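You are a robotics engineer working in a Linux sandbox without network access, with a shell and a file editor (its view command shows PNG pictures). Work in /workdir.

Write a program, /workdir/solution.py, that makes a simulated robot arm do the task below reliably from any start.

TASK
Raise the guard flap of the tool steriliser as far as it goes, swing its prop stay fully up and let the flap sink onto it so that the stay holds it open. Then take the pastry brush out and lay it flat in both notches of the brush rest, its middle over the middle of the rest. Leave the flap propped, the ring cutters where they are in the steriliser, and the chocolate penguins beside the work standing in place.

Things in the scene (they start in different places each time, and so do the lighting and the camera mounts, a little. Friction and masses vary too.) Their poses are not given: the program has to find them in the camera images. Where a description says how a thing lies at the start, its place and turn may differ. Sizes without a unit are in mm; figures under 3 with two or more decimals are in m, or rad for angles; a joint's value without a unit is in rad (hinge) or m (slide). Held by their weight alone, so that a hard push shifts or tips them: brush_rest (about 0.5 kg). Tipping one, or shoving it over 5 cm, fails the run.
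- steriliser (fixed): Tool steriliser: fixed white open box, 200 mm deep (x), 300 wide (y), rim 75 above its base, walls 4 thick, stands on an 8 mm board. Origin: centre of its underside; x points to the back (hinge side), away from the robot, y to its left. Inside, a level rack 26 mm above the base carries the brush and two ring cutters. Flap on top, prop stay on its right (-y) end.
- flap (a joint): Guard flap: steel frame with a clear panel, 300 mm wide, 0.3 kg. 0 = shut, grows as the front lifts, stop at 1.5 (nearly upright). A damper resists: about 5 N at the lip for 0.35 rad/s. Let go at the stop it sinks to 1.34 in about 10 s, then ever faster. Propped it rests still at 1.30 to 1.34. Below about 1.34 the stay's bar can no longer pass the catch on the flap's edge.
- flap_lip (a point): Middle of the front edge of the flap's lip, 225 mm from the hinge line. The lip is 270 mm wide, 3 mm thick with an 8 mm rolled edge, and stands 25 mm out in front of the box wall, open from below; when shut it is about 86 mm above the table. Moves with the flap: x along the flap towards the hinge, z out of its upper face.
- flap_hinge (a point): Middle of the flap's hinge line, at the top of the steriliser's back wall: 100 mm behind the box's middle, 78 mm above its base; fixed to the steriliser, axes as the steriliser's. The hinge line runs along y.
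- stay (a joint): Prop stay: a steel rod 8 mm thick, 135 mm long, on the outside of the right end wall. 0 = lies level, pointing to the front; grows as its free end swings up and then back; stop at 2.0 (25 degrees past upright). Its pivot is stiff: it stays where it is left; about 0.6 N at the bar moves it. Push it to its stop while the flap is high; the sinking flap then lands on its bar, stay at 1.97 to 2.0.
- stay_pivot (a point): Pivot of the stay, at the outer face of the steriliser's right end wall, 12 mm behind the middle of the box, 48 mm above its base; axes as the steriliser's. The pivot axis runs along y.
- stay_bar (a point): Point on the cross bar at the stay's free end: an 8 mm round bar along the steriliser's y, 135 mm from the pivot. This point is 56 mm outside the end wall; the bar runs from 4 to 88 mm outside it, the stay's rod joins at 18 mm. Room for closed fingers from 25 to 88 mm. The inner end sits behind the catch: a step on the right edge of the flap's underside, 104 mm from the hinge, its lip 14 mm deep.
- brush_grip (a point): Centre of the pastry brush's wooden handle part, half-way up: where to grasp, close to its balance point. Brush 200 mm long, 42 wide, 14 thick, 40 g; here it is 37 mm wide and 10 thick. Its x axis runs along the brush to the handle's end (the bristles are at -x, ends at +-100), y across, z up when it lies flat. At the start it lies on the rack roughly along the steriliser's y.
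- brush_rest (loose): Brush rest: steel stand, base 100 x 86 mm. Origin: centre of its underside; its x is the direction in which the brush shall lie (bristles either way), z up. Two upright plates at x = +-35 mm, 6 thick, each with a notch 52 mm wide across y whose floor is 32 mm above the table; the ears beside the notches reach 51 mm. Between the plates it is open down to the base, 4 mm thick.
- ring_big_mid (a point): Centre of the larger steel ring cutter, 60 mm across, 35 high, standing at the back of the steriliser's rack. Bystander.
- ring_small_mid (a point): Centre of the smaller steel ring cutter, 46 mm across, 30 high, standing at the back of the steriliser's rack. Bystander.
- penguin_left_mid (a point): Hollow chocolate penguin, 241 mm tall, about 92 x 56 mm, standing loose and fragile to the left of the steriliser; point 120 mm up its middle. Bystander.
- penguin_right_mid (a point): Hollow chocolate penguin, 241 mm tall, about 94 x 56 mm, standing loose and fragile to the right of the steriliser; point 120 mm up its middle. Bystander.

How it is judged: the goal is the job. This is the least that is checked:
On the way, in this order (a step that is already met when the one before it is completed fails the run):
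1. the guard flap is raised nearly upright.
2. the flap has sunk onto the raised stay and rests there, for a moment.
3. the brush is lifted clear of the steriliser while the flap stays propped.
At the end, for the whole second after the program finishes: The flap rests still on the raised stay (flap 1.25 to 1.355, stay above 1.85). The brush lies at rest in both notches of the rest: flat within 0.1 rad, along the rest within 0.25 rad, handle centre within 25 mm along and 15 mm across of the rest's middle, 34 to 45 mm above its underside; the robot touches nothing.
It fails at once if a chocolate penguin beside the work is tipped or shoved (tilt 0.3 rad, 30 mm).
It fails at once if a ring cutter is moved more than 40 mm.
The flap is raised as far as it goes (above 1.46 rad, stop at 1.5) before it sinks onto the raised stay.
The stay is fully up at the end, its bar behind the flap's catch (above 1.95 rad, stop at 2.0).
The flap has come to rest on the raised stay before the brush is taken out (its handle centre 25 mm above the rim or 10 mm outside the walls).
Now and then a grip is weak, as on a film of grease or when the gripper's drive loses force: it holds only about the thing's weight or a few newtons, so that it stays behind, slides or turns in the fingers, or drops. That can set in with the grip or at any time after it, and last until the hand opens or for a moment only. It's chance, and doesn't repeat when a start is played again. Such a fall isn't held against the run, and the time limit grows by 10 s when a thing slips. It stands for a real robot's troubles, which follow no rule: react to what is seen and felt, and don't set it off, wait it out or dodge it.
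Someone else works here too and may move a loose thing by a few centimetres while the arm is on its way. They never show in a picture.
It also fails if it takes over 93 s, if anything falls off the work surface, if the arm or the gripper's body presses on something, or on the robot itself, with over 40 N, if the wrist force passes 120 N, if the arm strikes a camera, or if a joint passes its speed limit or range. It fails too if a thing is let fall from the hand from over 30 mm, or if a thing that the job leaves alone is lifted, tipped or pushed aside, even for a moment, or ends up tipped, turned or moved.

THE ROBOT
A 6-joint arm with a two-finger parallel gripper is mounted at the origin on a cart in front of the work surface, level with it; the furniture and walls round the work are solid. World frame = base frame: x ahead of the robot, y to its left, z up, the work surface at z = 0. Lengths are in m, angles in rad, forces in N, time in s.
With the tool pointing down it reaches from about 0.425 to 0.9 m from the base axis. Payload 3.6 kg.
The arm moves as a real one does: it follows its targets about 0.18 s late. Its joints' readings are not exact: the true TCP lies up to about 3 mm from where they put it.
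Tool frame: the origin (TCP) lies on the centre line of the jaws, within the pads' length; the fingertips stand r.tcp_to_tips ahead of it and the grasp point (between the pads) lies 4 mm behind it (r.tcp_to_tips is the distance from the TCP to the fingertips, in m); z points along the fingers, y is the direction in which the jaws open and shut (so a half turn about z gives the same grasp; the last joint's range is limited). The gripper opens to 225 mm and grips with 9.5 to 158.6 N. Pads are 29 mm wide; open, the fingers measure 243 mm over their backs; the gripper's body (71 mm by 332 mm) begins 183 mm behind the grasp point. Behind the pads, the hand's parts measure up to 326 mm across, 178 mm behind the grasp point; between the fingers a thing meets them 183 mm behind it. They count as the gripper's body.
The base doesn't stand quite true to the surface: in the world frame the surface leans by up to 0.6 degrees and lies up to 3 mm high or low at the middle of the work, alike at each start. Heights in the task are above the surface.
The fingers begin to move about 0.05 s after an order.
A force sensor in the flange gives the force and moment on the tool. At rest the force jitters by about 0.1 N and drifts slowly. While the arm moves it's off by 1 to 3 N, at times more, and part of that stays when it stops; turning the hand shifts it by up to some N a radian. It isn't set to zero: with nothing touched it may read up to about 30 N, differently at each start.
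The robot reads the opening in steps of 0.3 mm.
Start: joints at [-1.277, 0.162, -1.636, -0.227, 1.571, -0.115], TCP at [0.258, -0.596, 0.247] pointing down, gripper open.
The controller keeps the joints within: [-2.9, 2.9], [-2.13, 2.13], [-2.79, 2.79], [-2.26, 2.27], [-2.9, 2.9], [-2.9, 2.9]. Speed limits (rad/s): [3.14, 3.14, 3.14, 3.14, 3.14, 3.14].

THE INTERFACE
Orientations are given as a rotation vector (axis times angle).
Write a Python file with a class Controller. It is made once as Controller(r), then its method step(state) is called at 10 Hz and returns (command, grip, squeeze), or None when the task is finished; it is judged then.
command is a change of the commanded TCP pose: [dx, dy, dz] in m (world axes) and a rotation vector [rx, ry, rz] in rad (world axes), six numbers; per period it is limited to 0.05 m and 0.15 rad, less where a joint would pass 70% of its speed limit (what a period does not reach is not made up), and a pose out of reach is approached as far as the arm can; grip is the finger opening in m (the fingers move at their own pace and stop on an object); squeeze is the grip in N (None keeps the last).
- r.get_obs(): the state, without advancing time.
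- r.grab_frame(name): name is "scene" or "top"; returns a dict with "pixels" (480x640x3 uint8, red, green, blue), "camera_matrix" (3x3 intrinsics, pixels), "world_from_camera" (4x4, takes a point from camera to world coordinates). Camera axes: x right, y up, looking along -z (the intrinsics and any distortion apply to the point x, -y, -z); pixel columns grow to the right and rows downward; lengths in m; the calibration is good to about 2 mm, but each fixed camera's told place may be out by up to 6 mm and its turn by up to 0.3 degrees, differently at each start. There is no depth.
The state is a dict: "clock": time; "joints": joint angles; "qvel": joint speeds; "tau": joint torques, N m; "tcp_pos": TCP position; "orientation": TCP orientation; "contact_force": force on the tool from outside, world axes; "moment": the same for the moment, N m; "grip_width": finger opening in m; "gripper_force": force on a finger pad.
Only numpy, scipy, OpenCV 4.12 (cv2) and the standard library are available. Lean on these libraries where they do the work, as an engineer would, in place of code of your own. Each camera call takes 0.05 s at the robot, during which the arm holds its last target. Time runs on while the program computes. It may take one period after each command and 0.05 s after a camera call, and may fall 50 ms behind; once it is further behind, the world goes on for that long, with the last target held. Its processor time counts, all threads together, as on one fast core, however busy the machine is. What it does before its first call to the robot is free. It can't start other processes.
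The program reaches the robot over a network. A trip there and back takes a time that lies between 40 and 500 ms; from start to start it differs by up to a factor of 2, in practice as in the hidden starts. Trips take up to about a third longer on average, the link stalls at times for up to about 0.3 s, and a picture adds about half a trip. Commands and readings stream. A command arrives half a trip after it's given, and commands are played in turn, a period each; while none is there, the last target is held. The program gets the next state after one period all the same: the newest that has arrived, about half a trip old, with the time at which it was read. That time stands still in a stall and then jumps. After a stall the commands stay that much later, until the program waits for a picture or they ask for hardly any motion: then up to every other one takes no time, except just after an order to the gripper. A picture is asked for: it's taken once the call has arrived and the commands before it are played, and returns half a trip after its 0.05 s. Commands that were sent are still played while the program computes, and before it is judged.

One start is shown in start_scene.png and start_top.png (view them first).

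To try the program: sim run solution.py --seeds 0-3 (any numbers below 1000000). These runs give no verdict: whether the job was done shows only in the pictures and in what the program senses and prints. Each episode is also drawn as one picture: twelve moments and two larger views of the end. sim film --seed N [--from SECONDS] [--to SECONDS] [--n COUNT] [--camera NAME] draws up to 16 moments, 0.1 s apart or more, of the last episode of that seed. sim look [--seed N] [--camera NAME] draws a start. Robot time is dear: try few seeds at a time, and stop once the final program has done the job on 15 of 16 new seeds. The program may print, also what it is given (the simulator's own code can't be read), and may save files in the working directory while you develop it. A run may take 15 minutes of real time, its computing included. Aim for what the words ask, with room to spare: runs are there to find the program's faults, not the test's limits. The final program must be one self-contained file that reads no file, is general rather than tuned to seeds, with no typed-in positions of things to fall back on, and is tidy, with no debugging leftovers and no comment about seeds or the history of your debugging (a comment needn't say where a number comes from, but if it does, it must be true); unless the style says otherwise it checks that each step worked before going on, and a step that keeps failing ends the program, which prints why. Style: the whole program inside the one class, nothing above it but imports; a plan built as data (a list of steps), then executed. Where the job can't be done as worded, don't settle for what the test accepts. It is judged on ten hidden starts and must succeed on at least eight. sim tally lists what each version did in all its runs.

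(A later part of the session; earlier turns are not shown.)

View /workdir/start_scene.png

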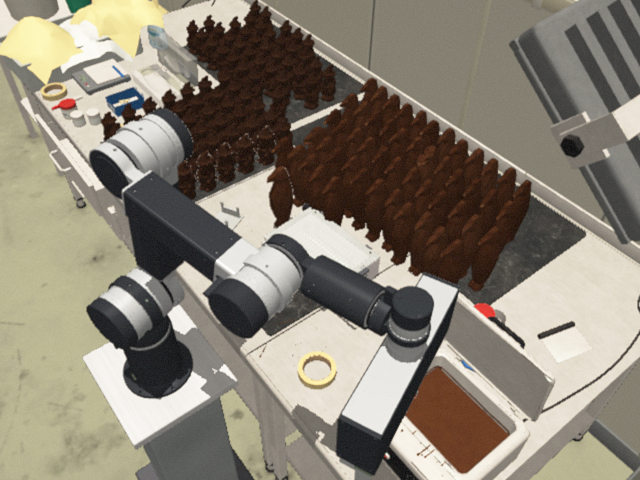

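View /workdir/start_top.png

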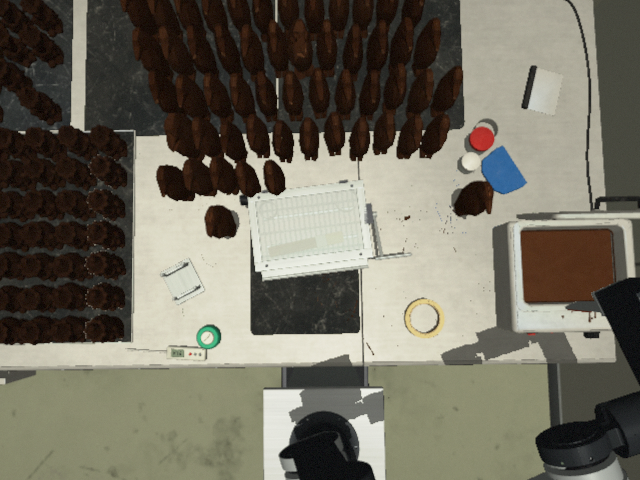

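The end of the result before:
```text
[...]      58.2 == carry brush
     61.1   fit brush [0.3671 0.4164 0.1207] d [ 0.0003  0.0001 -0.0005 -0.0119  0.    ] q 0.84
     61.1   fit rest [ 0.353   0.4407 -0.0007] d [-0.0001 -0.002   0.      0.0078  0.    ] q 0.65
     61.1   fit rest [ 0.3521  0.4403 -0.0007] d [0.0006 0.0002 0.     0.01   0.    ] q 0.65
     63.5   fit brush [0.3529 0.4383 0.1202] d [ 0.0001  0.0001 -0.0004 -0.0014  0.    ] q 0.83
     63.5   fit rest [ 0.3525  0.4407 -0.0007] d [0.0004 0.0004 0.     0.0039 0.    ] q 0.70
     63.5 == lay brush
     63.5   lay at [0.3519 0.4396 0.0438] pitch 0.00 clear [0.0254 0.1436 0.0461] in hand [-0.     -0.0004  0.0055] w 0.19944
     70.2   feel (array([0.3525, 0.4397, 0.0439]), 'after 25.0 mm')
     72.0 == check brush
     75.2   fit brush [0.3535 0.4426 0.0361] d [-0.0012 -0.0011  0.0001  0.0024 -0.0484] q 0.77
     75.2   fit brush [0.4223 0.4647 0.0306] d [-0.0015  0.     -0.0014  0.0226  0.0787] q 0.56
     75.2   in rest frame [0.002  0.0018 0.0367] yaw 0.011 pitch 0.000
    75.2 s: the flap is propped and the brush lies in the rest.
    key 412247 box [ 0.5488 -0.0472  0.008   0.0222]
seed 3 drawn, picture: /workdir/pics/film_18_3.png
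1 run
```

```bash
cd /workdir && wc solution.py && sed -n 1,420p solution.py
```

```bash
cd /workdir && sed -n 420,850p solution.py
```

```bash
cd /workdir && sed -n '850,$p' solution.py; sim tally
```

```text
  965  5946 55608 solution.py
import itertools

import cv2
import numpy as np
from scipy import ndimage
from scipy.optimize import least_squares
from scipy.spatial.transform import Rotation, Slerp


class Controller:
    """Props the steriliser's flap on its stay and lays the pastry brush in the brush rest.

    Flap and stay are pushed to their stops with the back of the closed fingers. The brush is
    gripped end to end: with the jaws across its handle the long gripper body would hit the
    propped flap. The cameras are corrected against the red finger pads as the job goes along.
    Level poses are (x, y, z, yaw, pitch); pitch raises the +x end.
    """

    class Failed(Exception):
        """A step did not work."""

    class Dropped(Failed):
        """The brush is no longer in the hand."""

    # Steriliser, in its own frame.
    BOARD = 0.008
    SCREWS = np.array([[x, y, 0.081] for x in (0.088, -0.088) for y in (0.12, -0.12)])
    HINGE, FLAP_LENGTH, FLAP_STOP = np.array([0.1, 0.0, 0.078]), 0.225, 1.5
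    LIP_EDGE, LEFT_EDGE = ((0.227, -0.13), (0.227, 0.13)), ((0.06, 0.15), (0.195, 0.15))
    PIVOT, STAY_LENGTH, STAY_STOP = np.array([0.012, -0.15, 0.048]), 0.135, 2.0
    INSIDE, WALL = np.array([0.096, 0.146]), 0.004
    RACK, RIM = 0.026, 0.075
    CUTTER_FRONT, PROPPED_LIP_X = 0.025, 0.038

    BRUSH_LENGTH, BRUSH_HALF_THICKNESS = 0.2, 0.007
    NOTCH_FLOOR, EAR_TOP, PLATE_X = 0.032, 0.051, 0.035
    PENGUIN_HEIGHT, CLUTTER_HEIGHT = 0.241, 0.038

    # Arm.
    SHOULDER, LINKS, WRIST_TO_TCP = np.array([0, 0.0748, 0.2799]), np.array([0.4294, 0.3445, 0.2409]), 0.3798
    EASY_ELBOW, MAX_ELBOW = 2.58, 2.72

    # Hand. SCOOP_PITCH points the fingers forward so that their tips get under the lip and the bar.
    SCOOP_PITCH = 0.47
    FULL_OPENING, RELEASE_OPENING, SQUEEZE = 0.225, 0.212, 15.0
    FINGER_THICKNESS, PAD_HALF_WIDTH = 0.012, 0.0145
    BODY_HALF_WIDTH, BODY_HALF_LENGTH, BODY_START = 0.036, 0.166, 0.182

    # Heights of the TCP: over the steriliser's rim, and over the penguins.
    CARRY_HEIGHT, CLEAR_HEIGHT = 0.125, 0.34

    # A shape is a list of boxes, lowest first: (low corner, high corner, shades of the x, y, z faces).
    # "looks" gives, per image channel, the usual value of each shade against the background;
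    # "least_fit" is the share of the pictures' detail that a true sighting explains at least.
    REST = dict(
        boxes=[((-0.05, -0.043, 0), (0.05, 0.043, 0.004), (1, 2, 3))]
        + [((x - 0.003, -0.036, 0.004), (x + 0.003, 0.036, 0.032), (1, 2, 3)) for x in (-0.035, 0.035)]
        + [((x - 0.003, y - 0.005, 0.032), (x + 0.003, y + 0.005, 0.051), (1, 2, 3))
           for x in (-0.035, 0.035) for y in (-0.031, 0.031)],
        looks={"light": (-1, -1, 0), "blue": (1, 1, 1)}, least_fit=0.35)
    BRUSH = dict(
        boxes=[((-0.027, -0.0128, -0.002), (0.1, 0.0128, 0.0035), (1, 1, 1)),
               ((-0.1, -0.0143, -0.002), (-0.055, 0.0143, 0.003), (1, 1, 1))],
        looks={"yellow": (1,)}, least_fit=0.4)
    PAD_CORNER = np.array([0.0133, 0.001, 0.0513])
    PAD = dict(boxes=[(-PAD_CORNER, PAD_CORNER, (1, 1, 1))], looks={"red": (1,)}, least_fit=0.5)

    GRID_STEP, GRID_LOW, GRID_SIZE = 0.003, np.array([0.15, -0.6]), (260, 440)

    def __init__(self, r):
        self.r = r
        self.state = self.position = self.rotation = None
        self.opening = self.FULL_OPENING
        self.told, self.cameras, self.marks = {}, {}, {"top": [], "scene": []}
        self.screw_pixels = self.screw_seen = self.box = self.rest = self.brush = self.brush_views = None
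        self.chocolate = self.belly_distance = self.head_distance = self.clutter_distance = None
        self.in_hand = None
        self.side_steps = itertools.cycle((0.0, 0.004, -0.004))
        self.side_step = next(self.side_steps)
        # (name, action, step to go back to when it fails, tries)
        self.plan = [
            ("find steriliser", self.find_steriliser, "find steriliser", 3),
            ("calibrate", self.calibrate_at_lip, "calibrate", 3),
            ("raise flap", self.raise_flap, "raise flap", 3),
            ("raise stay", self.raise_stay, "raise flap", 3),
            ("let flap sink", self.let_flap_sink, "raise flap", 2),
            ("survey", self.survey, "survey", 3),
            ("pick brush", self.pick_brush, "survey", 4),
            ("carry brush", self.carry_brush, "carry brush", 3),
            ("lay brush", self.lay_brush, "carry brush", 4),
            ("check brush", self.check_brush, "pick brush", 4),
        ]
        self.program = self.execute()

    def step(self, state):
        self.state = state
        if self.position is None:
            self.position, self.rotation = np.array(state["tcp_pos"]), Rotation.from_rotvec(state["orientation"])
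        return next(self.program, None)

    def execute(self):
        names = [name for name, *_ in self.plan]
        failures, index = dict.fromkeys(names, 0), 0
        while index < len(self.plan):
            name, action, fallback, tries = self.plan[index]
            try:
                yield from action()
                index += 1
            except self.Failed as failure:
                failures[name] += 1
                print(f"{self.state['clock']:.1f} s: '{name}' failed: {failure}")
                if failures[name] == tries:
                    print(f"Giving up: '{name}' failed {tries} times.")
                    return
                if isinstance(failure, self.Dropped):
                    fallback = "check brush"
                elif self.in_hand is not None:
                    fallback = "carry brush"
                index = names.index(fallback)
        print(f"{self.state['clock']:.1f} s: the flap is propped and the brush lies in the rest.")

    # ------------------------------------------------------------------ steps

    def find_steriliser(self):
        yield from self.wait(1)
        view = self.picture("top")
        self.map_chocolate(view)
        self.map_clutter(view)
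        self.find_screws(view)
        self.place_box()

    def calibrate_at_lip(self):
        self.opening = 0.09
        yaw, position = self.box[3], self.on_box([-0.15, -0.1, 0.14])
        hand = self.hand(yaw, self.SCOOP_PITCH, max(0.7, self.least_lean(position)))
        yield from self.glide([self.straight_up(), (self.on_box([-0.14, -0.14, 0.28]), self.hand(yaw, 0.2, 0.5)),
                               (position, hand)], 0.3)
        yield from self.settle()
        if not self.calibrate(self.picture("top")):
            raise self.Failed("the top camera does not show the finger pad")
        self.place_box()

    def raise_flap(self):
        def edge(angle):
            return self.on_box(self.HINGE + [0, -0.1, 0] + (self.FLAP_LENGTH - 0.002) * self.swing(angle))

        def pose(angle):
            # The lip rides on the back of the finger; near the top the fingertip takes over.
            hand = self.hand(self.box[3], self.SCOOP_PITCH, np.interp(angle, [0.3, 1.2], [lean, 0.3]))
            back = 0.014 + 0.02 * np.sin(max(0, angle + self.SCOOP_PITCH - np.pi / 2))
            depth = np.interp(angle, [0, 0.7], [0.018, 0.01]) / hand.apply([0, 0, -1])[2]
            return edge(angle) + hand.apply([0, back, depth - 0.004]), hand

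        lean = self.least_lean(edge(0))
        yield from self.push_to_stop(pose, -0.07, self.FLAP_STOP - 0.045, 0.08)

    def raise_stay(self):
        def bar(angle):
            return self.on_box(self.PIVOT + [0, -0.056, 0] + self.STAY_LENGTH * self.swing(angle))

        def pose(angle):
            hand = self.hand(self.box[3], np.interp(angle, [0.6, 1.8], [self.SCOOP_PITCH, 0.1]),
                             np.interp(angle, [0.2, 1.3], [lean, 0.05]))
            # The finger draws back at first, so that it cannot wedge against the bar.
            return bar(angle) + hand.apply([0, 0.014, np.interp(angle, [0, 0.8, 1.4], [0.011, 0.005, 0.009])]), hand

        lean = self.least_lean(bar(0))
        yield from self.push_to_stop(pose, -0.08, self.STAY_STOP - 0.09, 0.13)

    def let_flap_sink(self):
        yield from self.stand_aside()
        views = self.look()
        if not all([self.calibrate(view) for view in views]):
            print("A camera does not show the finger pad; it keeps its calibration.")
        self.place_box()
        angle = self.flap_angle(views)
        for _ in range(8):
            yield from self.wait(12)
            before, angle = angle, self.flap_angle(self.look())
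            if angle < 1.25:
                raise self.Failed(f"the flap sank past the stay, to {angle:.2f} rad")
            if angle < 1.365 and abs(angle - before) < 0.009:
                return
        raise self.Failed(f"the flap does not come to rest on the stay, it is at {angle:.2f} rad")

    def survey(self):
        yield from self.stand_aside()
        views = self.look()
        self.map_chocolate(views[0])
        self.find_brush(views)
        beside = np.r_[self.on_box([-0.1, 0.37, -self.BOARD]), 0, 0]
        self.rest = self.locate(self.REST, self.without_chocolate(views), beside, 0.2, np.pi / 2, 0.002)
        if self.rest is None:
            raise self.Failed("the brush rest is not to be seen")

    def pick_brush(self):
        for attempt in range(4):
            position, hand, self.opening, room = self.plan_grasp()
            yield from self.travel(np.r_[position[:2], max(self.CARRY_HEIGHT, position[2] + 0.06)], hand)
            yield from self.settle()
            views = self.look()
            if attempt == 0 and self.in_box(position) and self.calibrate(views[1]):
                self.brush += self.fit(self.BRUSH, self.brush_views, self.brush[:3], self.turn(*self.brush[3:]),
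                                       [0.005, 0.005, 0.01, 0, 0])[0]
            seen = self.track(self.BRUSH, views, self.brush)
            if seen is None:
                raise self.Failed("the brush is not where it was seen")
            if np.linalg.norm(seen[:2] - self.brush[:2]) > 0.006 or abs(seen[3] - self.brush[3]) > 0.06:
                self.brush = seen
            elif room > 0.002:
                return (yield from self.grasp(position, hand, room))
            elif self.in_box(position) and self.brush[4] == 0:
                yield from self.drag_brush()
            else:
                break
        raise self.Failed("there is no room for the fingers at the ends of the brush")

    def carry_brush(self):
        if self.in_box(self.position):
            _, y, z = self.to_box(self.position)
            yield from self.glide([(self.on_box([-0.14, y, z]), self.rotation)], 0.15)
        for _ in range(3):
            position, hand, _ = self.plan_laying()
            # Leaning away from the top camera uncovers the brush and the rest below it.
            hand = self.hand(self.jaw_yaw(hand), 0, -0.25)
            yield from self.glide(self.route(np.r_[position[:2], self.CARRY_HEIGHT], hand), 0.18, 0.7)
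            yield from self.settle()
            views = self.look()
            self.measure_grip(views)
            seen = self.track(self.REST, self.without_chocolate(views), self.rest)
            if seen is None:
                self.rest = yield from self.seek_rest_from_afar()
            elif np.linalg.norm(seen[:2] - self.rest[:2]) > 0.004 or abs(seen[3] - self.rest[3]) > 0.08:
                self.rest = seen
            else:
                return
        raise self.Failed("the brush rest does not keep its place")

    def lay_brush(self):
        position, hand, ears = self.plan_laying()
        above = np.r_[position[:2], self.CARRY_HEIGHT], hand
        yield from self.glide([above, (position + [0, 0, ears + 0.006], hand)], 0.08)
        touch = yield from self.feel([0, 0, -1], ears + 0.014)
        if touch is None or touch[2] > position[2] + 0.6 * ears:
            self.side_step = next(self.side_steps)
            yield from self.glide([above], 0.08, limit=60)
            raise self.Failed("the brush met no notch floor" if touch is None else "the brush met an ear of the rest")
        self.in_hand, self.opening = None, self.RELEASE_OPENING
        self.brush = self.rest + [0, 0, self.NOTCH_FLOOR + self.BRUSH_HALF_THICKNESS, 0, 0]
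        yield from self.wait(6)
        yield from self.glide([(self.position + hand.apply([0, 0, -0.04]), hand)], 0.06, limit=np.inf, ramp=6)

    def check_brush(self):
        yield from self.stand_aside()
        self.find_brush(self.look())
        along, across, up = self.turn(-self.rest[3]).apply(self.brush[:3] - self.rest[:3])
        askew = abs(np.sin(self.brush[3] - self.rest[3]))
        if abs(along) > 0.022 or abs(across) > 0.014 or not 0.03 < up < 0.047 or askew > 0.22 or self.brush[4] != 0:
            raise self.Failed(f"the brush is {along * 1e3:.0f} mm along, {across * 1e3:.0f} mm across and "
                              f"{up * 1e3:.0f} mm above the rest's origin, tilted {self.brush[4]:.2f} rad")

    # ------------------------------------------------------------------ actions

    def push_to_stop(self, pose, start, near_stop, speed):
        """Sweep the closed fingers along pose(angle), then feel for the joint's stop."""
        self.opening = 0.0
        entry, hand = pose(start)
        forward = self.turn(self.box[3]).apply([1, 0, 0])
        approach = [(entry - 0.03 * forward + [0, 0, 0.11], hand), (entry - 0.022 * forward + [0, 0, 0.022], hand)]
        if self.to_box(self.position)[1] > 0:
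            approach[:0] = [self.straight_up(), (self.on_box([-0.14, -0.1, self.CLEAR_HEIGHT]), hand)]
        yield from self.glide(approach, 0.3)
        while self.state["grip_width"] > 0.003:
            yield from self.wait(1)
        failure = None
        try:
            yield from self.glide([(entry, hand)], 0.08, limit=15, ramp=2)
            yield from self.glide([pose(angle) for angle in np.linspace(start, near_stop, 30)], speed)
            if (yield from self.feel(pose(near_stop + 0.08)[0] - pose(near_stop)[0], 0.02)) is None:
                failure = self.Failed("no stop was felt")
        except self.Failed as hit:
            failure = hit
        yield from self.glide([(self.position - 0.035 * forward, self.rotation)], 0.15, limit=np.inf, ramp=2)
        if failure:
            raise failure

    def grasp(self, position, hand, room):
        """Lower the open jaws round the brush until the tips feel the ground, grip and lift."""
        above, doubt = (self.position, hand), 0.005
        on_rack = self.box[2] + self.RACK + self.tip_drop(hand)
        if self.in_box(position) and self.brush[4] == 0 and abs(position[2] - on_rack) < 0.015:
            position, doubt = np.r_[position[:2], on_rack], 0.0
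        over_rim = self.box[2] + self.RIM + self.tip_drop(hand) + 0.005
        if room < 0.007 and over_rim > position[2] + 0.03:
            yield from self.glide([(np.r_[position[:2], over_rim], hand)], 0.1)
            if (yield from self.feel([0, 0, -1], 0.01)) is not None:
                raise self.Failed("a finger met the steriliser's rim")
        yield from self.glide([(position + [0, 0, 0.014 + doubt], hand)], 0.06, limit=12)
        touch = yield from self.feel([0, 0, -1], 0.02 + 2 * doubt, 0.005)
        if touch is not None:
            if touch[2] > position[2] + 0.006 + doubt:
                raise self.Failed("a finger landed on something")
            position = np.r_[position[:2], touch[2]]
            # The joints stick on a move this small unless it is overdone for a moment.
            yield from self.glide([(position + [0, 0, 0.005], hand), (position + [0, 0, 0.0015], hand)], 0.02,
                                  limit=np.inf, ramp=1)
            yield from self.wait(2)
        self.opening = self.BRUSH_LENGTH - 0.03
        yield from self.wait(9)
        width = self.state["grip_width"]
        if abs(width - self.BRUSH_LENGTH) > 0.008:
            self.opening = self.RELEASE_OPENING
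            yield from self.wait(5)
            raise self.Failed(f"the jaws closed to {width * 1e3:.0f} mm, not on the brush's ends")
        centre = np.r_[self.brush[:2], position[2] - self.tip_drop(hand) + self.BRUSH_HALF_THICKNESS]
        self.in_hand = (hand.inv().apply(centre - self.state["tcp_pos"]) * [1, 0, 1],
                        hand.inv() * self.turn(*self.brush[3:]))
        yield from self.glide([above], 0.08, limit=60, ramp=6)

    def drag_brush(self):
        """Slide the brush away from the steriliser's walls with the fingertips pressed on its handle."""
        self.opening = 0.0
        while self.state["grip_width"] > 0.003:
            yield from self.wait(1)
        top = np.r_[self.brush[:2], self.box[2] + self.RACK + 2 * self.BRUSH_HALF_THICKNESS]
        top[2] += self.tip_drop(self.rotation)
        shift = np.r_[self.on_box([-0.04, 0, 0])[:2] - top[:2], 0]
        yield from self.glide([(top + [0, 0, 0.05], self.rotation), (top + [0, 0, 0.004], self.rotation)], 0.08)
        yield from self.settle()
        unloaded = self.state["contact_force"][2]
        if (yield from self.feel([0, 0, -1], 0.012, 0.005)) is None:
            raise self.Failed("the fingertips did not meet the brush")
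        periods = int(np.linalg.norm(shift) / 0.002) + 1
        for _ in range(periods):
            rise = np.clip(2e-5 * (self.state["contact_force"][2] - unloaded - 10), -2e-4, 4e-4)
            yield self.command(self.position + shift / periods + [0, 0, rise], self.rotation)
        yield from self.wait(3)
        yield from self.glide([(np.r_[self.position[:2], self.CARRY_HEIGHT], self.rotation)], 0.1, limit=np.inf)
        self.brush[:3] += shift

    def seek_rest_from_afar(self):
        """Take the hand out of the cameras' way and search for the rest again."""
        yield from self.glide(self.route(np.r_[self.on_box([-0.15, 0, 0])[:2], self.CARRY_HEIGHT],
                                         self.hand(self.box[3] + np.pi / 2)), 0.18, 0.7)
        yield from self.settle()
        rest = self.locate(self.REST, self.without_chocolate(self.look()), self.rest, 0.1, np.pi / 2, 0.0005)
        if rest is None:
            raise self.Failed("the brush rest is not to be seen")
        return rest

    def stand_aside(self):
        """Hold the hand high on the left, where both cameras see the work and one whole pad."""
        position, hand = np.array([0.5, 0.42, self.CLEAR_HEIGHT]), self.hand(0.7, -0.35, -0.65)
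        if np.linalg.norm(self.position - position) > 0.001:
            path = [self.straight_up()]
            if self.to_box(self.position)[1] < 0.1:
                path.append((self.on_box([-0.12, 0.05, self.CLEAR_HEIGHT]), self.hand(0.7)))
            if self.position[2] < self.CARRY_HEIGHT + 0.03:
                yield from self.glide([(np.r_[self.position[:2], self.CARRY_HEIGHT + 0.03], self.rotation)], 0.2,
                                      ramp=2)
            self.opening = 0.12
            yield from self.glide(path + [(position, hand)], 0.3)
        yield from self.settle()

    # ------------------------------------------------------------------ planning

    def least_lean(self, point):
        """How far the pitched hand must lean to the right to reach a point without folding the elbow too far.

        Leaning more than that would bring the gripper's body close to what stands on the right."""
        for lean in np.arange(0.3, 1.0, 0.05):
            if self.elbow(point + [-0.035, 0, -0.01], self.hand(self.box[3], self.SCOOP_PITCH, lean)) < self.EASY_ELBOW:
                break
        return lean

    def plan_grasp(self):
        """TCP position with the tips level with the brush's underside, hand, opening, and room to the walls.

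        The hand stands upright over the brush unless walls, flap, penguins or the arm's reach ask otherwise."""
        yaw, pitch = self.brush[3:]
        if not self.wrist_allows(self.brush, self.hand(yaw)):
            yaw, pitch = yaw + np.pi, -pitch
        gaps, options = np.linspace(0.003, (self.FULL_OPENING - self.BRUSH_LENGTH) / 2, 20), []
        for lean, aside in itertools.product((0, 0.1, -0.1, 0.2, -0.2), (0, 0.004, -0.004, 0.008, -0.008)):
            hand = self.hand(yaw, pitch, lean)
            position = self.brush[:3] + hand.apply([aside, 0, 0])
            position[2] = self.brush[2] - self.BRUSH_HALF_THICKNESS + self.tip_drop(hand)
            rooms = np.array([self.room_at_walls(position, hand, sign, gaps) for sign in (1, -1)])
            best = np.minimum(rooms, gaps).argmax(1)
            room = rooms[[0, 1], best].min()
            position += hand.apply([0, (gaps[best[0]] - gaps[best[1]]) / 2, 0])
            body = position + hand.apply(self.underside())
            others = min(self.room_at_flap(body[:, :2]).min(), 0.1 * (self.MAX_ELBOW - self.elbow(position, hand)))
            if not self.in_box(position):
                others = min(others, 0.012 + min(self.clearance(position, hand)[:2]))
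            merit = min(room, 0.005) + 2 * min(others, 0.007) - 0.03 * abs(lean) - 0.4 * abs(aside)
            options.append((merit, others, position, hand, self.BRUSH_LENGTH + gaps[best].sum(), room))
        _, others, *grasp = max(options, key=lambda option: option[0])
        if others < 0:
            raise self.Failed("the hand cannot get to the brush where it lies")
        return grasp

    def plan_laying(self):
        """TCP position and hand as the brush meets a notch floor, and the height of the ears above that.

        Where an end of the hand would come near something, the brush is shifted along the rest or
        that end is raised: the brush then meets one notch first and settles into the other."""
        offset, turned = self.in_hand
        frame, options = self.turn(self.rest[3]), []
        for pitch, shift, flip in itertools.product((0, 0.1, -0.1, 0.18, -0.18), (0, 0.008, -0.008, 0.015, -0.015),
                                                    (0, np.pi)):
            hand = self.turn(self.rest[3], pitch) * self.turn(flip) * turned.inv()
            height = self.NOTCH_FLOOR + self.BRUSH_HALF_THICKNESS + self.PLATE_X * abs(pitch) + shift * pitch
            position = self.rest[:3] + frame.apply([shift, self.side_step, height]) - hand.apply(offset)
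            if self.wrist_allows(position, hand):
                room = np.minimum(self.clearance(position, hand), [0.015, 0.012, 0.008])
                merit = room @ [2, 1, 5] - 0.02 * abs(pitch) - 0.3 * abs(shift)
                options.append((merit, position, hand))
        _, position, hand = max(options, key=lambda option: option[0])
        return position, hand, self.EAR_TOP - self.NOTCH_FLOOR
```

```text
        return position, hand, self.EAR_TOP - self.NOTCH_FLOOR

    def route(self, goal, hand):
        """Waypoints that take the hand, held low, round the penguins and the flap; or else over them."""
        start, yaws = self.position, (self.jaw_yaw(self.rotation), self.jaw_yaw(hand))
        if np.linalg.norm(goal - start) < 0.01:
            return [(goal, hand)]
        yaws = np.unwrap(yaws)
        shifts = np.linspace(-0.12, 0.12, 9)
        middle = (start + goal) / 2
        vias = np.array([[middle[0] + dx, middle[1] + dy, share]
                         for dx in shifts for dy in shifts for share in (0, 0.5, 1)])
        first, last = np.r_[start[:2], 0], np.r_[goal[:2], 1]
        part = np.linspace(0, 1, 15)[:, None, None]
        paths = np.concatenate([first + part * (vias - first), vias + part * (last - vias)])
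        yaw = np.interp(paths[..., 2], [0, 1], yaws)
        along = np.stack([np.cos(yaw), np.sin(yaw)], -1)
        spread = np.linspace(-1, 1, 9)[:, None, None, None]
        fingers = self.distance(self.belly_distance, paths[..., :2] + 0.115 * spread * along).min(0) - 0.02
        to_flap = self.room_at_flap(paths[..., :2] + self.BODY_HALF_LENGTH * spread * along)
        free = np.minimum(fingers, to_flap.min(0) - self.BODY_HALF_WIDTH)
        too_near_base = np.maximum(0.45 - np.linalg.norm(paths[..., :2], axis=-1), 0).max(0)
        length = np.linalg.norm(np.diff(paths * [1, 1, 0.1], axis=0), axis=-1).sum(0)
        best = np.argmin(length + 3 * too_near_base + 2000 * (np.maximum(0.04 - free, 0) ** 2).mean(0))
        if free[:, best].min() < min(0.015, free[0, best] - 0.003, free[-1, best] - 0.003):
            return [self.straight_up(), (np.r_[goal[:2], self.CLEAR_HEIGHT], hand), (goal, hand)]
        halfway = Slerp([0, 1], Rotation.concatenate([self.rotation, hand]))(vias[best, 2])
        return [(np.r_[vias[best, :2], goal[2]], halfway), (goal, hand)]

    def clearance(self, position, hand):
        """Room between fingers and penguins' bellies, gripper body and penguins' heads, and tips and low things."""
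        back = self.RELEASE_OPENING / 2 + self.FINGER_THICKNESS
        fingers = position + hand.apply(self.corners((-self.PAD_HALF_WIDTH, -back, -0.1),
                                                     (self.PAD_HALF_WIDTH, back, -0.04)))
        body = position + hand.apply(self.underside())
        tips = position + hand.apply([[x, y, self.r.tcp_to_tips] for x in np.linspace(-1, 1, 3) * self.PAD_HALF_WIDTH
                                      for y in (-back, -self.BRUSH_LENGTH / 2, self.BRUSH_LENGTH / 2, back)])
        to_head = np.maximum(self.distance(self.head_distance, body), body[:, 2] - self.PENGUIN_HEIGHT)
        to_clutter = np.maximum(self.distance(self.clutter_distance, tips), tips[:, 2] - self.CLUTTER_HEIGHT)
        to_box = (np.abs(self.to_box(tips)[:, :2]) - self.INSIDE - self.WALL).max(1)
        return self.distance(self.belly_distance, fingers).min(), to_head.min(), min(to_clutter.min(), to_box.min())

    def room_at_walls(self, position, hand, sign, gaps):
        """Room between a closing finger and the steriliser's walls and cutters, for each gap it starts from."""
        end = self.BRUSH_LENGTH / 2
        swept = np.array([self.corners((-self.PAD_HALF_WIDTH, sign * end, -0.04),
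                                       (self.PAD_HALF_WIDTH, sign * back, self.r.tcp_to_tips))
                          for back in end + gaps + self.FINGER_THICKNESS])
        points = self.to_box(position + hand.apply(swept.reshape(-1, 3))).reshape(swept.shape)
        beyond = (np.abs(points[..., :2]) - self.INSIDE).max(-1)
        inside = np.minimum(-beyond, self.CUTTER_FRONT - points[..., 0])
        return np.maximum(inside.min(1), beyond.min(1) - self.WALL)

    def room_at_flap(self, points):
        """Level distance of points (x, y) from the propped flap."""
        local = (points - self.box[:2]) @ self.turn(self.box[3]).as_matrix()[:2, :2]
        return np.maximum(self.PROPPED_LIP_X - local[..., 0], np.abs(local[..., 1]) - self.INSIDE[1] - self.WALL)

    def distance(self, field, points):
        cells = (points[..., :2] - self.GRID_LOW) / self.GRID_STEP
        return ndimage.map_coordinates(field, np.moveaxis(cells, -1, 0), order=1, mode="nearest")

    # ------------------------------------------------------------------ motion

    def command(self, position, rotation):
        if self.in_hand is not None and self.state["grip_width"] < self.BRUSH_LENGTH - 0.012:
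            self.brush = np.r_[self.state["tcp_pos"][:2], self.BRUSH_HALF_THICKNESS, 0, 0]
            self.in_hand = None
            raise self.Dropped("the brush slipped from the fingers")
        change = np.r_[position - self.position, (rotation * self.rotation.inv()).as_rotvec()]
        self.position, self.rotation = position, rotation
        return change, self.opening, self.SQUEEZE

    def wait(self, periods):
        for _ in range(periods):
            yield self.command(self.position, self.rotation)

    def settle(self):
        for _ in range(20):
            yield from self.wait(1)
            if np.abs(self.state["qvel"]).max() < 0.01 and np.linalg.norm(self.state["tcp_pos"] - self.position) < 0.003:
                return

    def glide(self, waypoints, speed, turn_rate=0.9, limit=30.0, ramp=4):
        """Move through (position, rotation) waypoints, rounded over ramp periods; back off if something is hit."""
        positions = np.array([self.position] + [position for position, _ in waypoints])
        rotations = Rotation.concatenate([self.rotation] + [rotation for _, rotation in waypoints])
        durations = np.maximum(np.linalg.norm(np.diff(positions, axis=0), axis=1) / speed,
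                               (rotations[1:] * rotations[:-1].inv()).magnitude() / turn_rate)
        knots = np.r_[0, np.cumsum(durations + 1e-6)]
        times = np.pad(np.linspace(0, knots[-1], int(np.ceil(knots[-1] * 10)) + 1), ramp - 1, "edge")[1:]
        positions = np.array([np.interp(times, knots, column) for column in positions.T]).T
        rotations = Slerp(knots, rotations)(times)
        unloaded, trail = self.state["contact_force"], [(self.position, self.rotation)]
        for i in range(len(times) - ramp + 1):
            force = np.linalg.norm(self.state["contact_force"] - unloaded)
            if force > limit:
                for pose in trail[:-9:-1]:
                    yield self.command(*pose)
                raise self.Failed(f"the hand met something with {force:.0f} N")
            trail.append((positions[i:i + ramp].mean(0), rotations[i:i + ramp].mean()))
            yield self.command(*trail[-1])

    def feel(self, direction, depth, speed=0.007):
        """Creep along a direction; returns the TCP position at a touch, or None if there is none within depth.

        The target never leads the arm by more than a few millimetres, which bounds the force
        however late the readings are."""
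        direction = np.asarray(direction) / np.linalg.norm(direction)
        yield from self.settle()
        origin, start = self.position, self.state["tcp_pos"]
        forces, sent, idle = [self.state["contact_force"]], 0.0, 0
        while idle < (6 if sent >= depth else 25):
            position, force = self.state["tcp_pos"], self.state["contact_force"]
            if (np.median(forces[-8:], axis=0) - force) @ direction > 3.5:
                yield self.command(origin + ((position - origin) @ direction) * direction, self.rotation)
                return position
            forces.append(force)
            target = min(sent + speed / 10, (position - start) @ direction + 0.0025, depth)
            sent, idle = (target, 0) if target > sent else (sent, idle + 1)
            yield self.command(origin + sent * direction, self.rotation)
        return None

    def travel(self, position, hand):
        """Go to a pose over the brush: directly when already there, otherwise over the penguins."""
        if np.linalg.norm(position[:2] - self.position[:2]) < 0.07 and self.in_box(position):
            yield from self.glide([(position, hand)], 0.15)
        else:
            yield from self.glide([self.straight_up(), (np.r_[position[:2], self.CLEAR_HEIGHT], hand),
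                                   (position, hand)], 0.28)

    def straight_up(self):
        return np.r_[self.position[:2], max(self.CLEAR_HEIGHT, self.position[2])], self.rotation

    # ------------------------------------------------------------------ geometry

    @staticmethod
    def turn(yaw, pitch=0.0):
        return Rotation.from_euler("ZY", [yaw, -pitch])

    @staticmethod
    def swing(angle):
        return np.array([-np.cos(angle), 0, np.sin(angle)])

    @staticmethod
    def corners(low, high):
        return np.array(list(itertools.product(*zip(low, high))), float)

    @staticmethod
    def hand(yaw, pitch=0.0, lean=0.0):
        """Fingers down and jaws along yaw; pitch raises the far end of the jaw line, lean rolls about it."""
        return Rotation.from_euler("ZYX", [yaw, -pitch, lean]) * Rotation.from_matrix(
            [[0, -1, 0], [-1, 0, 0], [0, 0, -1]])

    @staticmethod
    def jaw_yaw(hand):
        x, y, _ = hand.apply([0, -1, 0])
        return np.arctan2(y, x)

    def wrist_allows(self, position, hand):
        """Picks, of two hands half a turn apart, the one that keeps the last joint in its range."""
        return np.sin(self.jaw_yaw(hand) - np.arctan2(position[1], position[0]) + 0.9) >= 0

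    def elbow(self, position, hand):
        """How far the elbow is bent with the hand at a pose."""
        tool, (upper, lower, last) = hand.apply([0, 0, 1]), self.LINKS
        wrist = position - self.WRIST_TO_TCP * tool
        arm = self.turn(np.arcsin(self.SHOULDER[1] / np.hypot(*wrist[:2])) - np.arctan2(wrist[1], wrist[0]))
        x, _, z = arm.apply(tool)
        span = np.linalg.norm(arm.apply(wrist) - last * np.array([-z, 0, x]) / np.hypot(x, z) - self.SHOULDER)
        return np.arccos(np.clip((span ** 2 - upper ** 2 - lower ** 2) / (2 * upper * lower), -1, 1))

    def tip_drop(self, hand):
        """How far the fingertips' lowest edge lies below the TCP."""
        return np.abs(hand.as_matrix()[2]) @ [self.PAD_HALF_WIDTH, 0, self.r.tcp_to_tips]

    def underside(self):
        """Points on the underside of the gripper's body, in the tool frame."""
        return np.array([[x, y, -self.BODY_START] for x in np.linspace(-1, 1, 3) * self.BODY_HALF_WIDTH
                         for y in np.linspace(-1, 1, 17) * self.BODY_HALF_LENGTH])

    def on_box(self, points):
        return self.box[:3] + self.turn(self.box[3]).apply(points)

    def to_box(self, points):
        return self.turn(-self.box[3]).apply(points - self.box[:3])

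    def in_box(self, point):
        return bool(np.all(np.abs(self.to_box(point)[:2]) < self.INSIDE))

    # ------------------------------------------------------------------ cameras

    def picture(self, name):
        return self.make_view(name, self.r.grab_frame(name), self.r.get_obs())

    def look(self):
        return [self.picture("top"), self.picture("scene")]

    def make_view(self, name, frame, state):
        if name not in self.told:
            self.told[name], self.cameras[name] = frame, frame["world_from_camera"]
        red, green, blue = cv2.split(frame["pixels"].astype(np.float32))
        grey = (red + green + blue) / 3
        black, white = np.percentile(grey[::4, ::4], (1, 85))
        warmth = cv2.blur((red - green) / (grey + 5), (5, 5))
        dark = grey < black + 0.4 * (white - black)
        chocolate = (dark & (warmth > np.median(warmth[~dark]) + 0.025)).astype(np.uint8)
        chocolate = cv2.morphologyEx(chocolate, cv2.MORPH_CLOSE, np.ones((3, 3)))
        chocolate = cv2.morphologyEx(chocolate, cv2.MORPH_OPEN, cv2.getStructuringElement(cv2.MORPH_ELLIPSE, (15, 15)))
        return dict(name=name, state=state, usable=~self.robot_mask(name, state), chocolate=chocolate, grey=grey,
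                    light=np.log(grey + 20), red=red - green, yellow=red - blue,
                    blue=np.log((blue + 20) / ((red + green) / 2 + 20)))

    def project(self, name, points, pose=None):
        pose = self.cameras[name] if pose is None else pose
        local = (np.asarray(points) - pose[:3, 3]) @ pose[:3, :3] * [1, -1, -1]
        image = local @ self.told[name]["camera_matrix"].T
        return image[..., :2] / image[..., 2:]

    def unproject(self, name, pixels, height):
        pose = self.cameras[name]
        rays = np.c_[pixels, np.ones(len(pixels))] @ np.linalg.inv(self.told[name]["camera_matrix"]).T
        rays = rays * [1, -1, -1] @ pose[:3, :3].T
        return pose[:3, 3] + rays * ((height - pose[2, 3]) / rays[:, 2])[:, None]

    def pixels_per_metre(self, name, point):
        return self.told[name]["camera_matrix"][0, 0] / np.linalg.norm(point - self.cameras[name][:3, 3])

    def hand_mask(self, name, state, parts):
        """Pixels covered by boxes that are given in the tool frame."""
        mask = np.zeros(self.told[name]["pixels"].shape[:2], np.uint8)
        for part in parts:
            points = state["tcp_pos"] + Rotation.from_rotvec(state["orientation"]).apply(self.corners(*part))
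            cv2.fillConvexPoly(mask, cv2.convexHull(self.project(name, points).round().astype(np.int32)), 1)
        return mask

    def robot_mask(self, name, state):
        """Pixels that the arm and the hand may cover."""
        half, q = state["grip_width"] / 2, state["joints"]
        mask = self.hand_mask(name, state, [
            ((-self.BODY_HALF_WIDTH, -self.BODY_HALF_LENGTH, -0.32),
             (self.BODY_HALF_WIDTH, self.BODY_HALF_LENGTH, -self.BODY_START)),
            *(((-0.016, sign * half, -0.19), (0.016, sign * (half + 0.014), 0.008)) for sign in (-1, 1))])
        pitches = np.cumsum([q[1], -q[2], q[3]])
        links = np.c_[np.sin(pitches), np.zeros(3), np.cos(pitches)] * self.LINKS[:, None]
        shoulder, elbow, wrist, end = self.turn(q[0]).apply(np.cumsum([self.SHOULDER, *links], axis=0))
        side = self.turn(q[0]).apply([0, -1, 0])
        flange = state["tcp_pos"] + Rotation.from_rotvec(state["orientation"]).apply([0, 0, -0.3])
        for a, b, radius in ((shoulder, elbow, 0.09), (elbow, elbow + 0.14 * side, 0.09),
                             (elbow + 0.1 * side, wrist + 0.1 * side, 0.06), (wrist, wrist + 0.11 * side, 0.08),
                             (wrist, end, 0.055), (end, flange, 0.055)):
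            ends = self.project(name, [a, b]).round().astype(int).tolist()
            cv2.line(mask, *ends, 1, int(2 * radius * self.pixels_per_metre(name, (a + b) / 2)))
        return cv2.dilate(mask, np.ones((5, 5), np.uint8)) > 0

    def without_chocolate(self, views):
        """The views with the penguins, and the brush if it is in the hand, masked out."""
        masked = []
        for view in views:
            mask = view["chocolate"].copy()
            if self.in_hand is not None:
                offset = self.in_hand[0]
                mask |= self.hand_mask(view["name"], view["state"],
                                       [(offset - [0.017, 0.1, 0.007], offset + [0.017, 0.1, 0.007])])
            masked.append(dict(view, usable=view["usable"] & (cv2.dilate(mask, np.ones((5, 5), np.uint8)) == 0)))
        return masked

    def calibrate(self, view):
        """Find the finger pad that faces the camera and refit the camera's pose to all such sightings."""
        name, state = view["name"], view["state"]
        hand = Rotation.from_rotvec(state["orientation"])
        facing = np.sign(hand.inv().apply(state["tcp_pos"] - self.cameras[name][:3, 3])[1])
        pad = state["tcp_pos"] + hand.apply([0, facing * (state["grip_width"] / 2 + self.PAD_CORNER[1]),
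                                             self.r.tcp_to_tips - self.PAD_CORNER[2]])
        view = dict(view, usable=np.ones_like(view["usable"]))
        rough = self.search(self.PAD, view, pad, [hand], 0.025)[1][0]
        change, quality = self.fit(self.PAD, [view], rough, hand, [0.005, 0.005, 0, 0, 0])
        if quality < self.PAD["least_fit"]:
            return False
        self.marks[name].append((pad, self.project(name, rough + change[:3])))
        points, pixels = map(np.array, zip(*self.marks[name]))

        def corrected(error):
            pose = self.told[name]["world_from_camera"].copy()
            pose[:3, 3] += 0.0035 * error[:3]
            pose[:3, :3] = Rotation.from_rotvec(0.003 * error[3:]).as_matrix() @ pose[:3, :3]
            return pose

        self.cameras[name] = corrected(least_squares(
            lambda error: np.r_[(self.project(name, points, corrected(error)) - pixels).ravel() / 0.4, error],
            np.zeros(6)).x)
        return True

    # ------------------------------------------------------------------ finding things

    def find_screws(self, view):
        """Pick out the four dark screws at the corners of the shut flap."""
        grey = view["grey"]
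        lines = np.ones((1, 5)), np.ones((5, 1)), np.eye(5), np.eye(5)[::-1]
        filled = np.min([cv2.morphologyEx(grey, cv2.MORPH_CLOSE, line.astype(np.uint8)) for line in lines], axis=0)
        spots = cv2.GaussianBlur((filled - grey) / (filled + 40), (0, 0), 0.8)
        peaks = (spots == ndimage.maximum_filter(spots, 5)) & (spots > 0.05) & view["usable"]
        rows, columns = np.nonzero(peaks & (cv2.blur(grey, (7, 7)) > 60) & (view["chocolate"] == 0))
        pixels = np.array([np.array(ndimage.center_of_mass(spots[r - 2:r + 3, c - 2:c + 3] ** 2))[::-1] + [c - 2, r - 2]
                           for r, c in np.clip(np.c_[rows, columns], 2, np.array(grey.shape) - 3)])
        points = self.unproject("top", pixels, self.BOARD + self.SCREWS[0, 2])[:, :2]
        weights = np.minimum(spots[rows, columns], 0.15)
        spans = points[:, None] - points
        pairs = (np.abs(np.linalg.norm(spans, axis=2) - 2 * self.SCREWS[0, 1]) < 0.007) & (spans[..., 1] > 0.21)
        best = 0
        for i, j in np.argwhere(pairs & (points[:, 0] > 0.35) & (np.abs(points[:, 1]) < 0.35)):
            frame = self.turn(np.arctan2(-spans[i, j, 0], spans[i, j, 1]))
            for anchor in self.SCREWS[::2]:
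                origin = np.r_[(points[i] + points[j]) / 2, self.BOARD] - frame.apply([anchor[0], 0, 0])
                misses = np.linalg.norm((origin + frame.apply(self.SCREWS))[:, None, :2] - points, axis=2)
                support = weights * np.exp(-(misses / 0.007) ** 2)
                seen = support.max(1) > 0.025
                if seen.sum() >= 3:
                    lip = self.edge_strength(view, origin + frame.apply(self.flap_edge(0.0, *self.LIP_EDGE)))
                    merit = support.max(1).sum() + min(lip, 0.2)
                    if lip > 0.02 and merit > best:
                        best, self.screw_seen, self.screw_pixels = merit, seen, pixels[support.argmax(1)]
        if best == 0:
            raise self.Failed("the screws of the flap are not to be seen")

    def place_box(self):
        """The steriliser's pose from its screws, with the top camera's present calibration."""
        points = self.unproject("top", self.screw_pixels[self.screw_seen], self.BOARD + self.SCREWS[0, 2])
        screws = self.SCREWS[self.screw_seen]
        x, y, yaw = least_squares(lambda p: (self.turn(p[2]).apply(screws) - points)[:, :2].ravel() + np.tile(
            p[:2], len(screws)), [*points.mean(0)[:2], 0]).x
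        self.box = np.array([x, y, self.BOARD, yaw])

    def flap_angle(self, views):
        """The angle at which the flap's outline lies best on edges of the pictures."""
        angles, strengths = np.arange(0, 1.55, 0.002), []
        for view, edge in ((views[0], self.LIP_EDGE), (views[1], self.LEFT_EDGE), (views[1], self.LIP_EDGE)):
            lines = np.array([self.flap_edge(angle, *edge) for angle in angles])
            strengths.append(self.edge_strength(view, self.on_box(lines.reshape(-1, 3)).reshape(lines.shape)))
        rough = angles[np.argmax(np.log(ndimage.gaussian_filter1d(strengths, 8) + 0.01).sum(0))]
        return angles[np.argmax(strengths[-1] * (np.abs(angles - rough) < 0.06))]

    def flap_edge(self, angle, start, end):
        """Points of a line on the flap, whose ends are given as (distance from the hinge, y)."""
        radius, y = np.linspace(start, end, 25).T
        return self.HINGE + np.outer(radius, self.swing(angle)) + np.outer(y, [0, 1, 0])

    def edge_strength(self, view, lines):
        """Mean slope of the brightness across straight lines, each given as a row of world points."""
        pixels = self.project(view["name"], lines)
        along = pixels[..., -1:, :] - pixels[..., :1, :]
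        across = along[..., ::-1] * [1, -1] / np.linalg.norm(along, axis=-1, keepdims=True)
        left, right = (ndimage.map_coordinates(view["light"], np.moveaxis(side, -1, 0)[::-1], order=1, mode="nearest")
                       for side in (pixels + across, pixels - across))
        return np.abs(left - right).mean(-1) / 2

    def map_chocolate(self, view):
        """Distance over the table from the penguins: at belly height, and where they may reach full height."""
        seen = view["chocolate"]
        self.chocolate = seen if self.chocolate is None else np.where(view["usable"], seen, self.chocolate)
        # The packed figures on the tray at the left of the picture are lower than the gripper's body.
        packed = cv2.morphologyEx(self.chocolate, cv2.MORPH_CLOSE, np.ones((13, 13)))
        crowds = cv2.connectedComponents(cv2.morphologyEx(packed, cv2.MORPH_OPEN, np.ones((55, 55))))[1]
        tray = cv2.dilate(np.uint8(np.isin(crowds, crowds[:, 0]) & (crowds > 0)), np.ones((19, 19)))
        tall = self.chocolate & (1 - tray)
        self.belly_distance = np.minimum(self.distance_field(tall, [0.11]),
                                         self.distance_field(self.chocolate & tray, [0.04]))
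        self.head_distance = self.distance_field(tall, [0.06, 0.22])

    def map_clutter(self, view):
        """Distance over the table from the small, strongly coloured things that lie about on it."""
        tint = cv2.blur(view["red"] / (view["grey"] + 20), (3, 3))
        coloured = (np.abs(tint - np.median(tint)) > 0.2) & (cv2.dilate(view["chocolate"], np.ones((9, 9))) == 0)
        clutter = ndimage.binary_fill_holes(ndimage.binary_opening(coloured))
        self.clutter_distance = self.distance_field(clutter.astype(np.uint8), [self.CLUTTER_HEIGHT / 2])

    def distance_field(self, mask, heights):
        """Signed distance from the places that a mask of the top view covers at all of the given heights."""
        grid = self.GRID_LOW + self.GRID_STEP * np.moveaxis(np.indices(self.GRID_SIZE), 0, -1)
        inside = np.ones(self.GRID_SIZE, np.uint8)
        for height in heights:
            pixels = self.project("top", np.dstack([grid, np.full(self.GRID_SIZE, height)]))
            inside &= cv2.remap(mask, pixels.astype(np.float32), None, cv2.INTER_NEAREST)
        outward, inward = (cv2.distanceTransform(cells, cv2.DIST_L2, 5) for cells in (1 - inside, inside))
        return np.minimum(self.GRID_STEP * (outward - inward), 1.0)

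    def find_brush(self, views):
        guess = self.brush
        if guess is None:
            guess = np.r_[self.on_box([0, 0, self.RACK + self.BRUSH_HALF_THICKNESS]), 0, 0]
        brush = self.locate(self.BRUSH, views, guess, 0.15, np.pi, 0.01, 0.1)
        if brush is None:
            raise self.Failed("the brush is not to be seen")
        if abs(brush[4]) < 0.1:
            brush[4] = 0
        self.brush, self.brush_views = brush, views

    def measure_grip(self, views):
        """Correct the brush's pose in the hand by what the cameras show."""
        state = views[1]["state"]
        hand, (offset, turned) = Rotation.from_rotvec(state["orientation"]), self.in_hand
        change, quality = self.fit(self.BRUSH, views, state["tcp_pos"] + hand.apply(offset), hand * turned,
                                   [0.003, 0.003, 0.001, 0.03, 0])
        if quality > self.BRUSH["least_fit"]:
            self.in_hand = offset + hand.inv().apply(change[:3]), hand.inv() * self.turn(change[3]) * hand * turned

    def track(self, shape, views, pose):
        """The present pose of a thing that was last seen at pose, or None."""
        starts = [pose] + [start for view in views for start in self.candidates(shape, view, pose, 0.07, 0.5)
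                           if np.linalg.norm(start[:2] - pose[:2]) > 0.006 or abs(start[3] - pose[3]) > 0.08]
        return self.best_fit(shape, views, starts, [0.01, 0.01, 0, 0.1, 0])

    def locate(self, shape, views, guess, reach, yaw_reach, height_slack, pitch_slack=0.0):
        """Search the top view round a guess and refine in both views; the pose, or None if nothing fits."""
        starts = self.candidates(shape, views[0], np.r_[guess[:4], 0], reach, yaw_reach)
        if pitch_slack:
            starts = [self.search_height(shape, views, start) for start in starts]
        return self.best_fit(shape, views, starts, [0.02, 0.02, height_slack, 0.3, pitch_slack])

    def candidates(self, shape, view, guess, reach, yaw_reach):
        """The best matching pose near a guess, and its best rival that points a different way."""
        yaws = guess[3] + np.arange(-yaw_reach, yaw_reach, 0.05)
        scores, positions = self.search(shape, view, guess[:3], [self.turn(yaw, guess[4]) for yaw in yaws], reach)
        best = np.argmax(scores)
        rivals = np.where(np.cos(yaws - yaws[best]) < 0.5, scores, 0)
        chosen = [best, np.argmax(rivals)] if rivals.max() > 0.7 * scores[best] else [best]
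        return [np.r_[positions[i], yaws[i], guess[4]] for i in chosen]

    def best_fit(self, shape, views, starts, slack):
        fits = [(start, *self.fit(shape, views, start[:3], self.turn(*start[3:]), slack)) for start in starts]
        start, change, quality = max(fits, key=lambda fit: fit[2])
```

```text
        start, change, quality = max(fits, key=lambda fit: fit[2])
        return start + change if quality > shape["least_fit"] else None

    def search_height(self, shape, views, pose):
        """Slide a pose along the top camera's line of sight to where it suits the other view best."""
        pixel = self.project("top", pose[:3])
        places = [self.unproject("top", [pixel], z)[0] for z in np.arange(0.0, 0.1, 0.004)]
        scores = [self.search(shape, views[1], place, [self.turn(pose[3])], 0.002)[0][0] for place in places]
        return np.r_[places[np.argmax(ndimage.gaussian_filter1d(scores, 1))], pose[3:]]

    def window(self, name, shape, position, rotation, margin):
        points = np.vstack([self.corners(low, high) for low, high, _ in shape["boxes"]])
        pixels = self.project(name, position + rotation.apply(points))
        size = np.array(self.told[name]["pixels"].shape[1::-1])
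        low = np.clip(np.floor(pixels.min(0)) - margin, 0, size - 8).astype(int)
        high = np.clip(np.ceil(pixels.max(0)) + margin, low + 8, size).astype(int)
        return np.s_[low[1]:high[1], low[0]:high[0]]

    def draw(self, name, shape, position, rotation, window, fine=6):
        """How much of each pixel of the window each shade of the shape covers."""
        rows, columns = window
        size = columns.stop - columns.start, rows.stop - rows.start
        shades = np.zeros((size[1] * fine, size[0] * fine), np.uint8)
        matrix = rotation.as_matrix()
        eye = (self.cameras[name][:3, 3] - position) @ matrix
        for low, high, shade in shape["boxes"]:
            pixels = self.project(name, position + self.corners(low, high) @ matrix.T)
            pixels = ((pixels - [columns.start, rows.start] + 0.5) * fine - 0.5) * 16
            pixels = pixels.round().astype(np.int32).reshape(2, 2, 2, 2)
            for axis in range(3):
                if not low[axis] <= eye[axis] <= high[axis]:
                    face = pixels.take(int(eye[axis] > high[axis]), axis).reshape(4, 2)[[0, 1, 3, 2]]
                    cv2.fillConvexPoly(shades, face, shade[axis], shift=4)
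        cover = [cv2.blur(cv2.compare(shades, shade, cv2.CMP_EQ), (fine, fine), anchor=(0, 0))[::fine, ::fine]
                 for shade in range(1, len(next(iter(shape["looks"].values()))) + 1)]
        return np.array([cv2.GaussianBlur(c.astype(np.float32) / 255, (0, 0), 0.6) for c in cover])

    @staticmethod
    def detail(image, usable):
        """The image less its local mean and its pixel noise, over the usable pixels."""
        weight = usable.astype(np.float32)
        mean = cv2.GaussianBlur(image * weight, (15, 15), 3) / (cv2.GaussianBlur(weight, (15, 15), 3) + 1e-6)
        return cv2.GaussianBlur((image - mean) * weight, (3, 3), 0.6) * weight

    def search(self, shape, view, centre, rotations, reach):
        """Template search within reach of a point: for each rotation, the best score and its position."""
        name = view["name"]
        pad = int(np.ceil(reach * self.pixels_per_metre(name, centre)))
        details = view.setdefault("details", {})
        for channel in shape["looks"].keys() - details.keys():
            details[channel] = self.detail(view[channel], view["usable"])
        padded = {channel: np.pad(details[channel], pad) for channel in shape["looks"]}
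        scores, pixels = [], []
        for rotation in rotations:
            window = rows, columns = self.window(name, shape, centre, rotation, 4)
            cover = self.draw(name, shape, centre, rotation, window, 4)
            near = ndimage.maximum_filter(cover.sum(0), 7) > 0.5
            score = 0
            for channel, look in shape["looks"].items():
                template = self.detail(np.tensordot(np.float32(look), cover, 1), np.ones_like(near)) * near
                area = padded[channel][rows.start:rows.stop + 2 * pad, columns.start:columns.stop + 2 * pad]
                energy = np.abs(cv2.matchTemplate(area ** 2, near.astype(np.float32), cv2.TM_CCORR))
                match = cv2.matchTemplate(area, template / (np.linalg.norm(template) + 1e-6), cv2.TM_CCORR)
                score = score + match / np.sqrt(energy + 0.05 * energy.mean() + 1e-6)
            _, best, _, at = cv2.minMaxLoc(score)
            scores.append(best)
            pixels.append(self.project(name, centre) + at - pad)
        return np.array(scores), self.unproject(name, pixels, centre[2])

    def fit(self, shape, views, position, rotation, slack):
        """Refine a pose by drawing the shape and comparing it with the views.

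        slack is the doubt in (x, y, z, yaw, pitch), 0 for what is fixed. Returns the change of
        these five and the share of the pictures' detail round the shape that it explains,
        each view counting with its most telling channel."""
        slack = np.array(slack)
        free = np.eye(5)[slack > 0]
        steps = free @ [6e-4, 6e-4, 6e-4, 0.01, 0.01]
        patches = []
        for view in views:
            window = self.window(view["name"], shape, position, rotation, 6)
            cover = self.draw(view["name"], shape, position, rotation, window, 2).sum(0)
            usable = view["usable"][window] & (ndimage.maximum_filter(cover, 9) > 0.3)
            if cover[usable].sum() > 0.35 * cover.sum() > 0:
                images = np.array([self.detail(view[channel][window], usable)[usable] for channel in shape["looks"]])
                patches.append((view["name"], window, usable, images.T / (images.std(1) + 1e-6)))
        if not patches:
            return np.zeros(5), 0.0

        def misfits(values):
            change = values @ free
            turned = self.turn(change[3]) * rotation * self.turn(0, change[4])
            for name, window, usable, images in patches:
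                cover = self.draw(name, shape, position + change[:3], turned, window)
                basis = np.array([self.detail(shade, usable)[usable] for shade in cover]).T
                colours = np.linalg.solve(basis.T @ basis + 0.1 * np.eye(len(cover)), basis.T @ images)
                yield from (images - basis @ colours).T

        def residual(values):
            robust = (np.arcsinh(misfit / level) for misfit, level in zip(misfits(values), noise))
            return np.concatenate([*robust, 3 * values / (free @ slack)])

        def jacobian(values):
            return np.array([residual(values + step) - residual(values - step) for step in np.diag(steps)]).T / steps / 2

        # The drawing changes in small jumps, so the slopes are taken over wide steps and reused.
        values = np.zeros(len(free))
        for _ in range(3):
            noise = [misfit.std() + 1e-3 for misfit in misfits(values)]
            inverse, start = np.linalg.pinv(jacobian(values)), values
            for _ in range(4):
                values = values - np.clip(inverse @ residual(values), -4 * steps, 4 * steps)
            if np.all(np.abs(values - start) < 2 * steps):
                break
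        explained = np.reshape([1 - misfit.var() for misfit in misfits(values)], (len(patches), -1))
        return values @ free, explained.max(1).mean()
version 1, dev/probe.py: 1 runs, on seeds 0; peak wrist force 2 N, highest fall 0 mm, largest shift of a thing to be left alone 0 mm
version 2, dev/s1.py: 1 runs, on seeds 0; peak wrist force 56 N, highest fall 0 mm, largest shift of a thing to be left alone 0 mm
version 3, dev/dbg.py: 1 runs, on seeds 0; peak wrist force 41 N, highest fall 0 mm, largest shift of a thing to be left alone 0 mm
version 4, dev/dbg.py: 4 runs, on seeds 8-9,14,20; peak wrist force 51 N, highest fall 1 mm, largest shift of a thing to be left alone 0 mm
version 5, dev/dbg.py: 4 runs, on seeds 9,14,23,25; peak wrist force 124 N, highest fall 1 mm, largest shift of a thing to be left alone 0 mm
version 6, dev/dbg.py: 4 runs, on seeds 14-15,23,25; peak wrist force 31 N, highest fall 1 mm, largest shift of a thing to be left alone 0 mm
version 7, dev/dbg.py: 1 runs, on seeds 3; peak wrist force 20 N, highest fall 0 mm, largest shift of a thing to be left alone 0 mm
version 8, dev/dbg.py: 1 runs, on seeds 3; peak wrist force 20 N, highest fall 0 mm, largest shift of a thing to be left alone 0 mm
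version 9, dev/dbg.py: 1 runs, on seeds 3; peak wrist force 32 N, highest fall 24 mm, largest shift of a thing to be left alone 0 mm
The program as it stands hasn't run.
```

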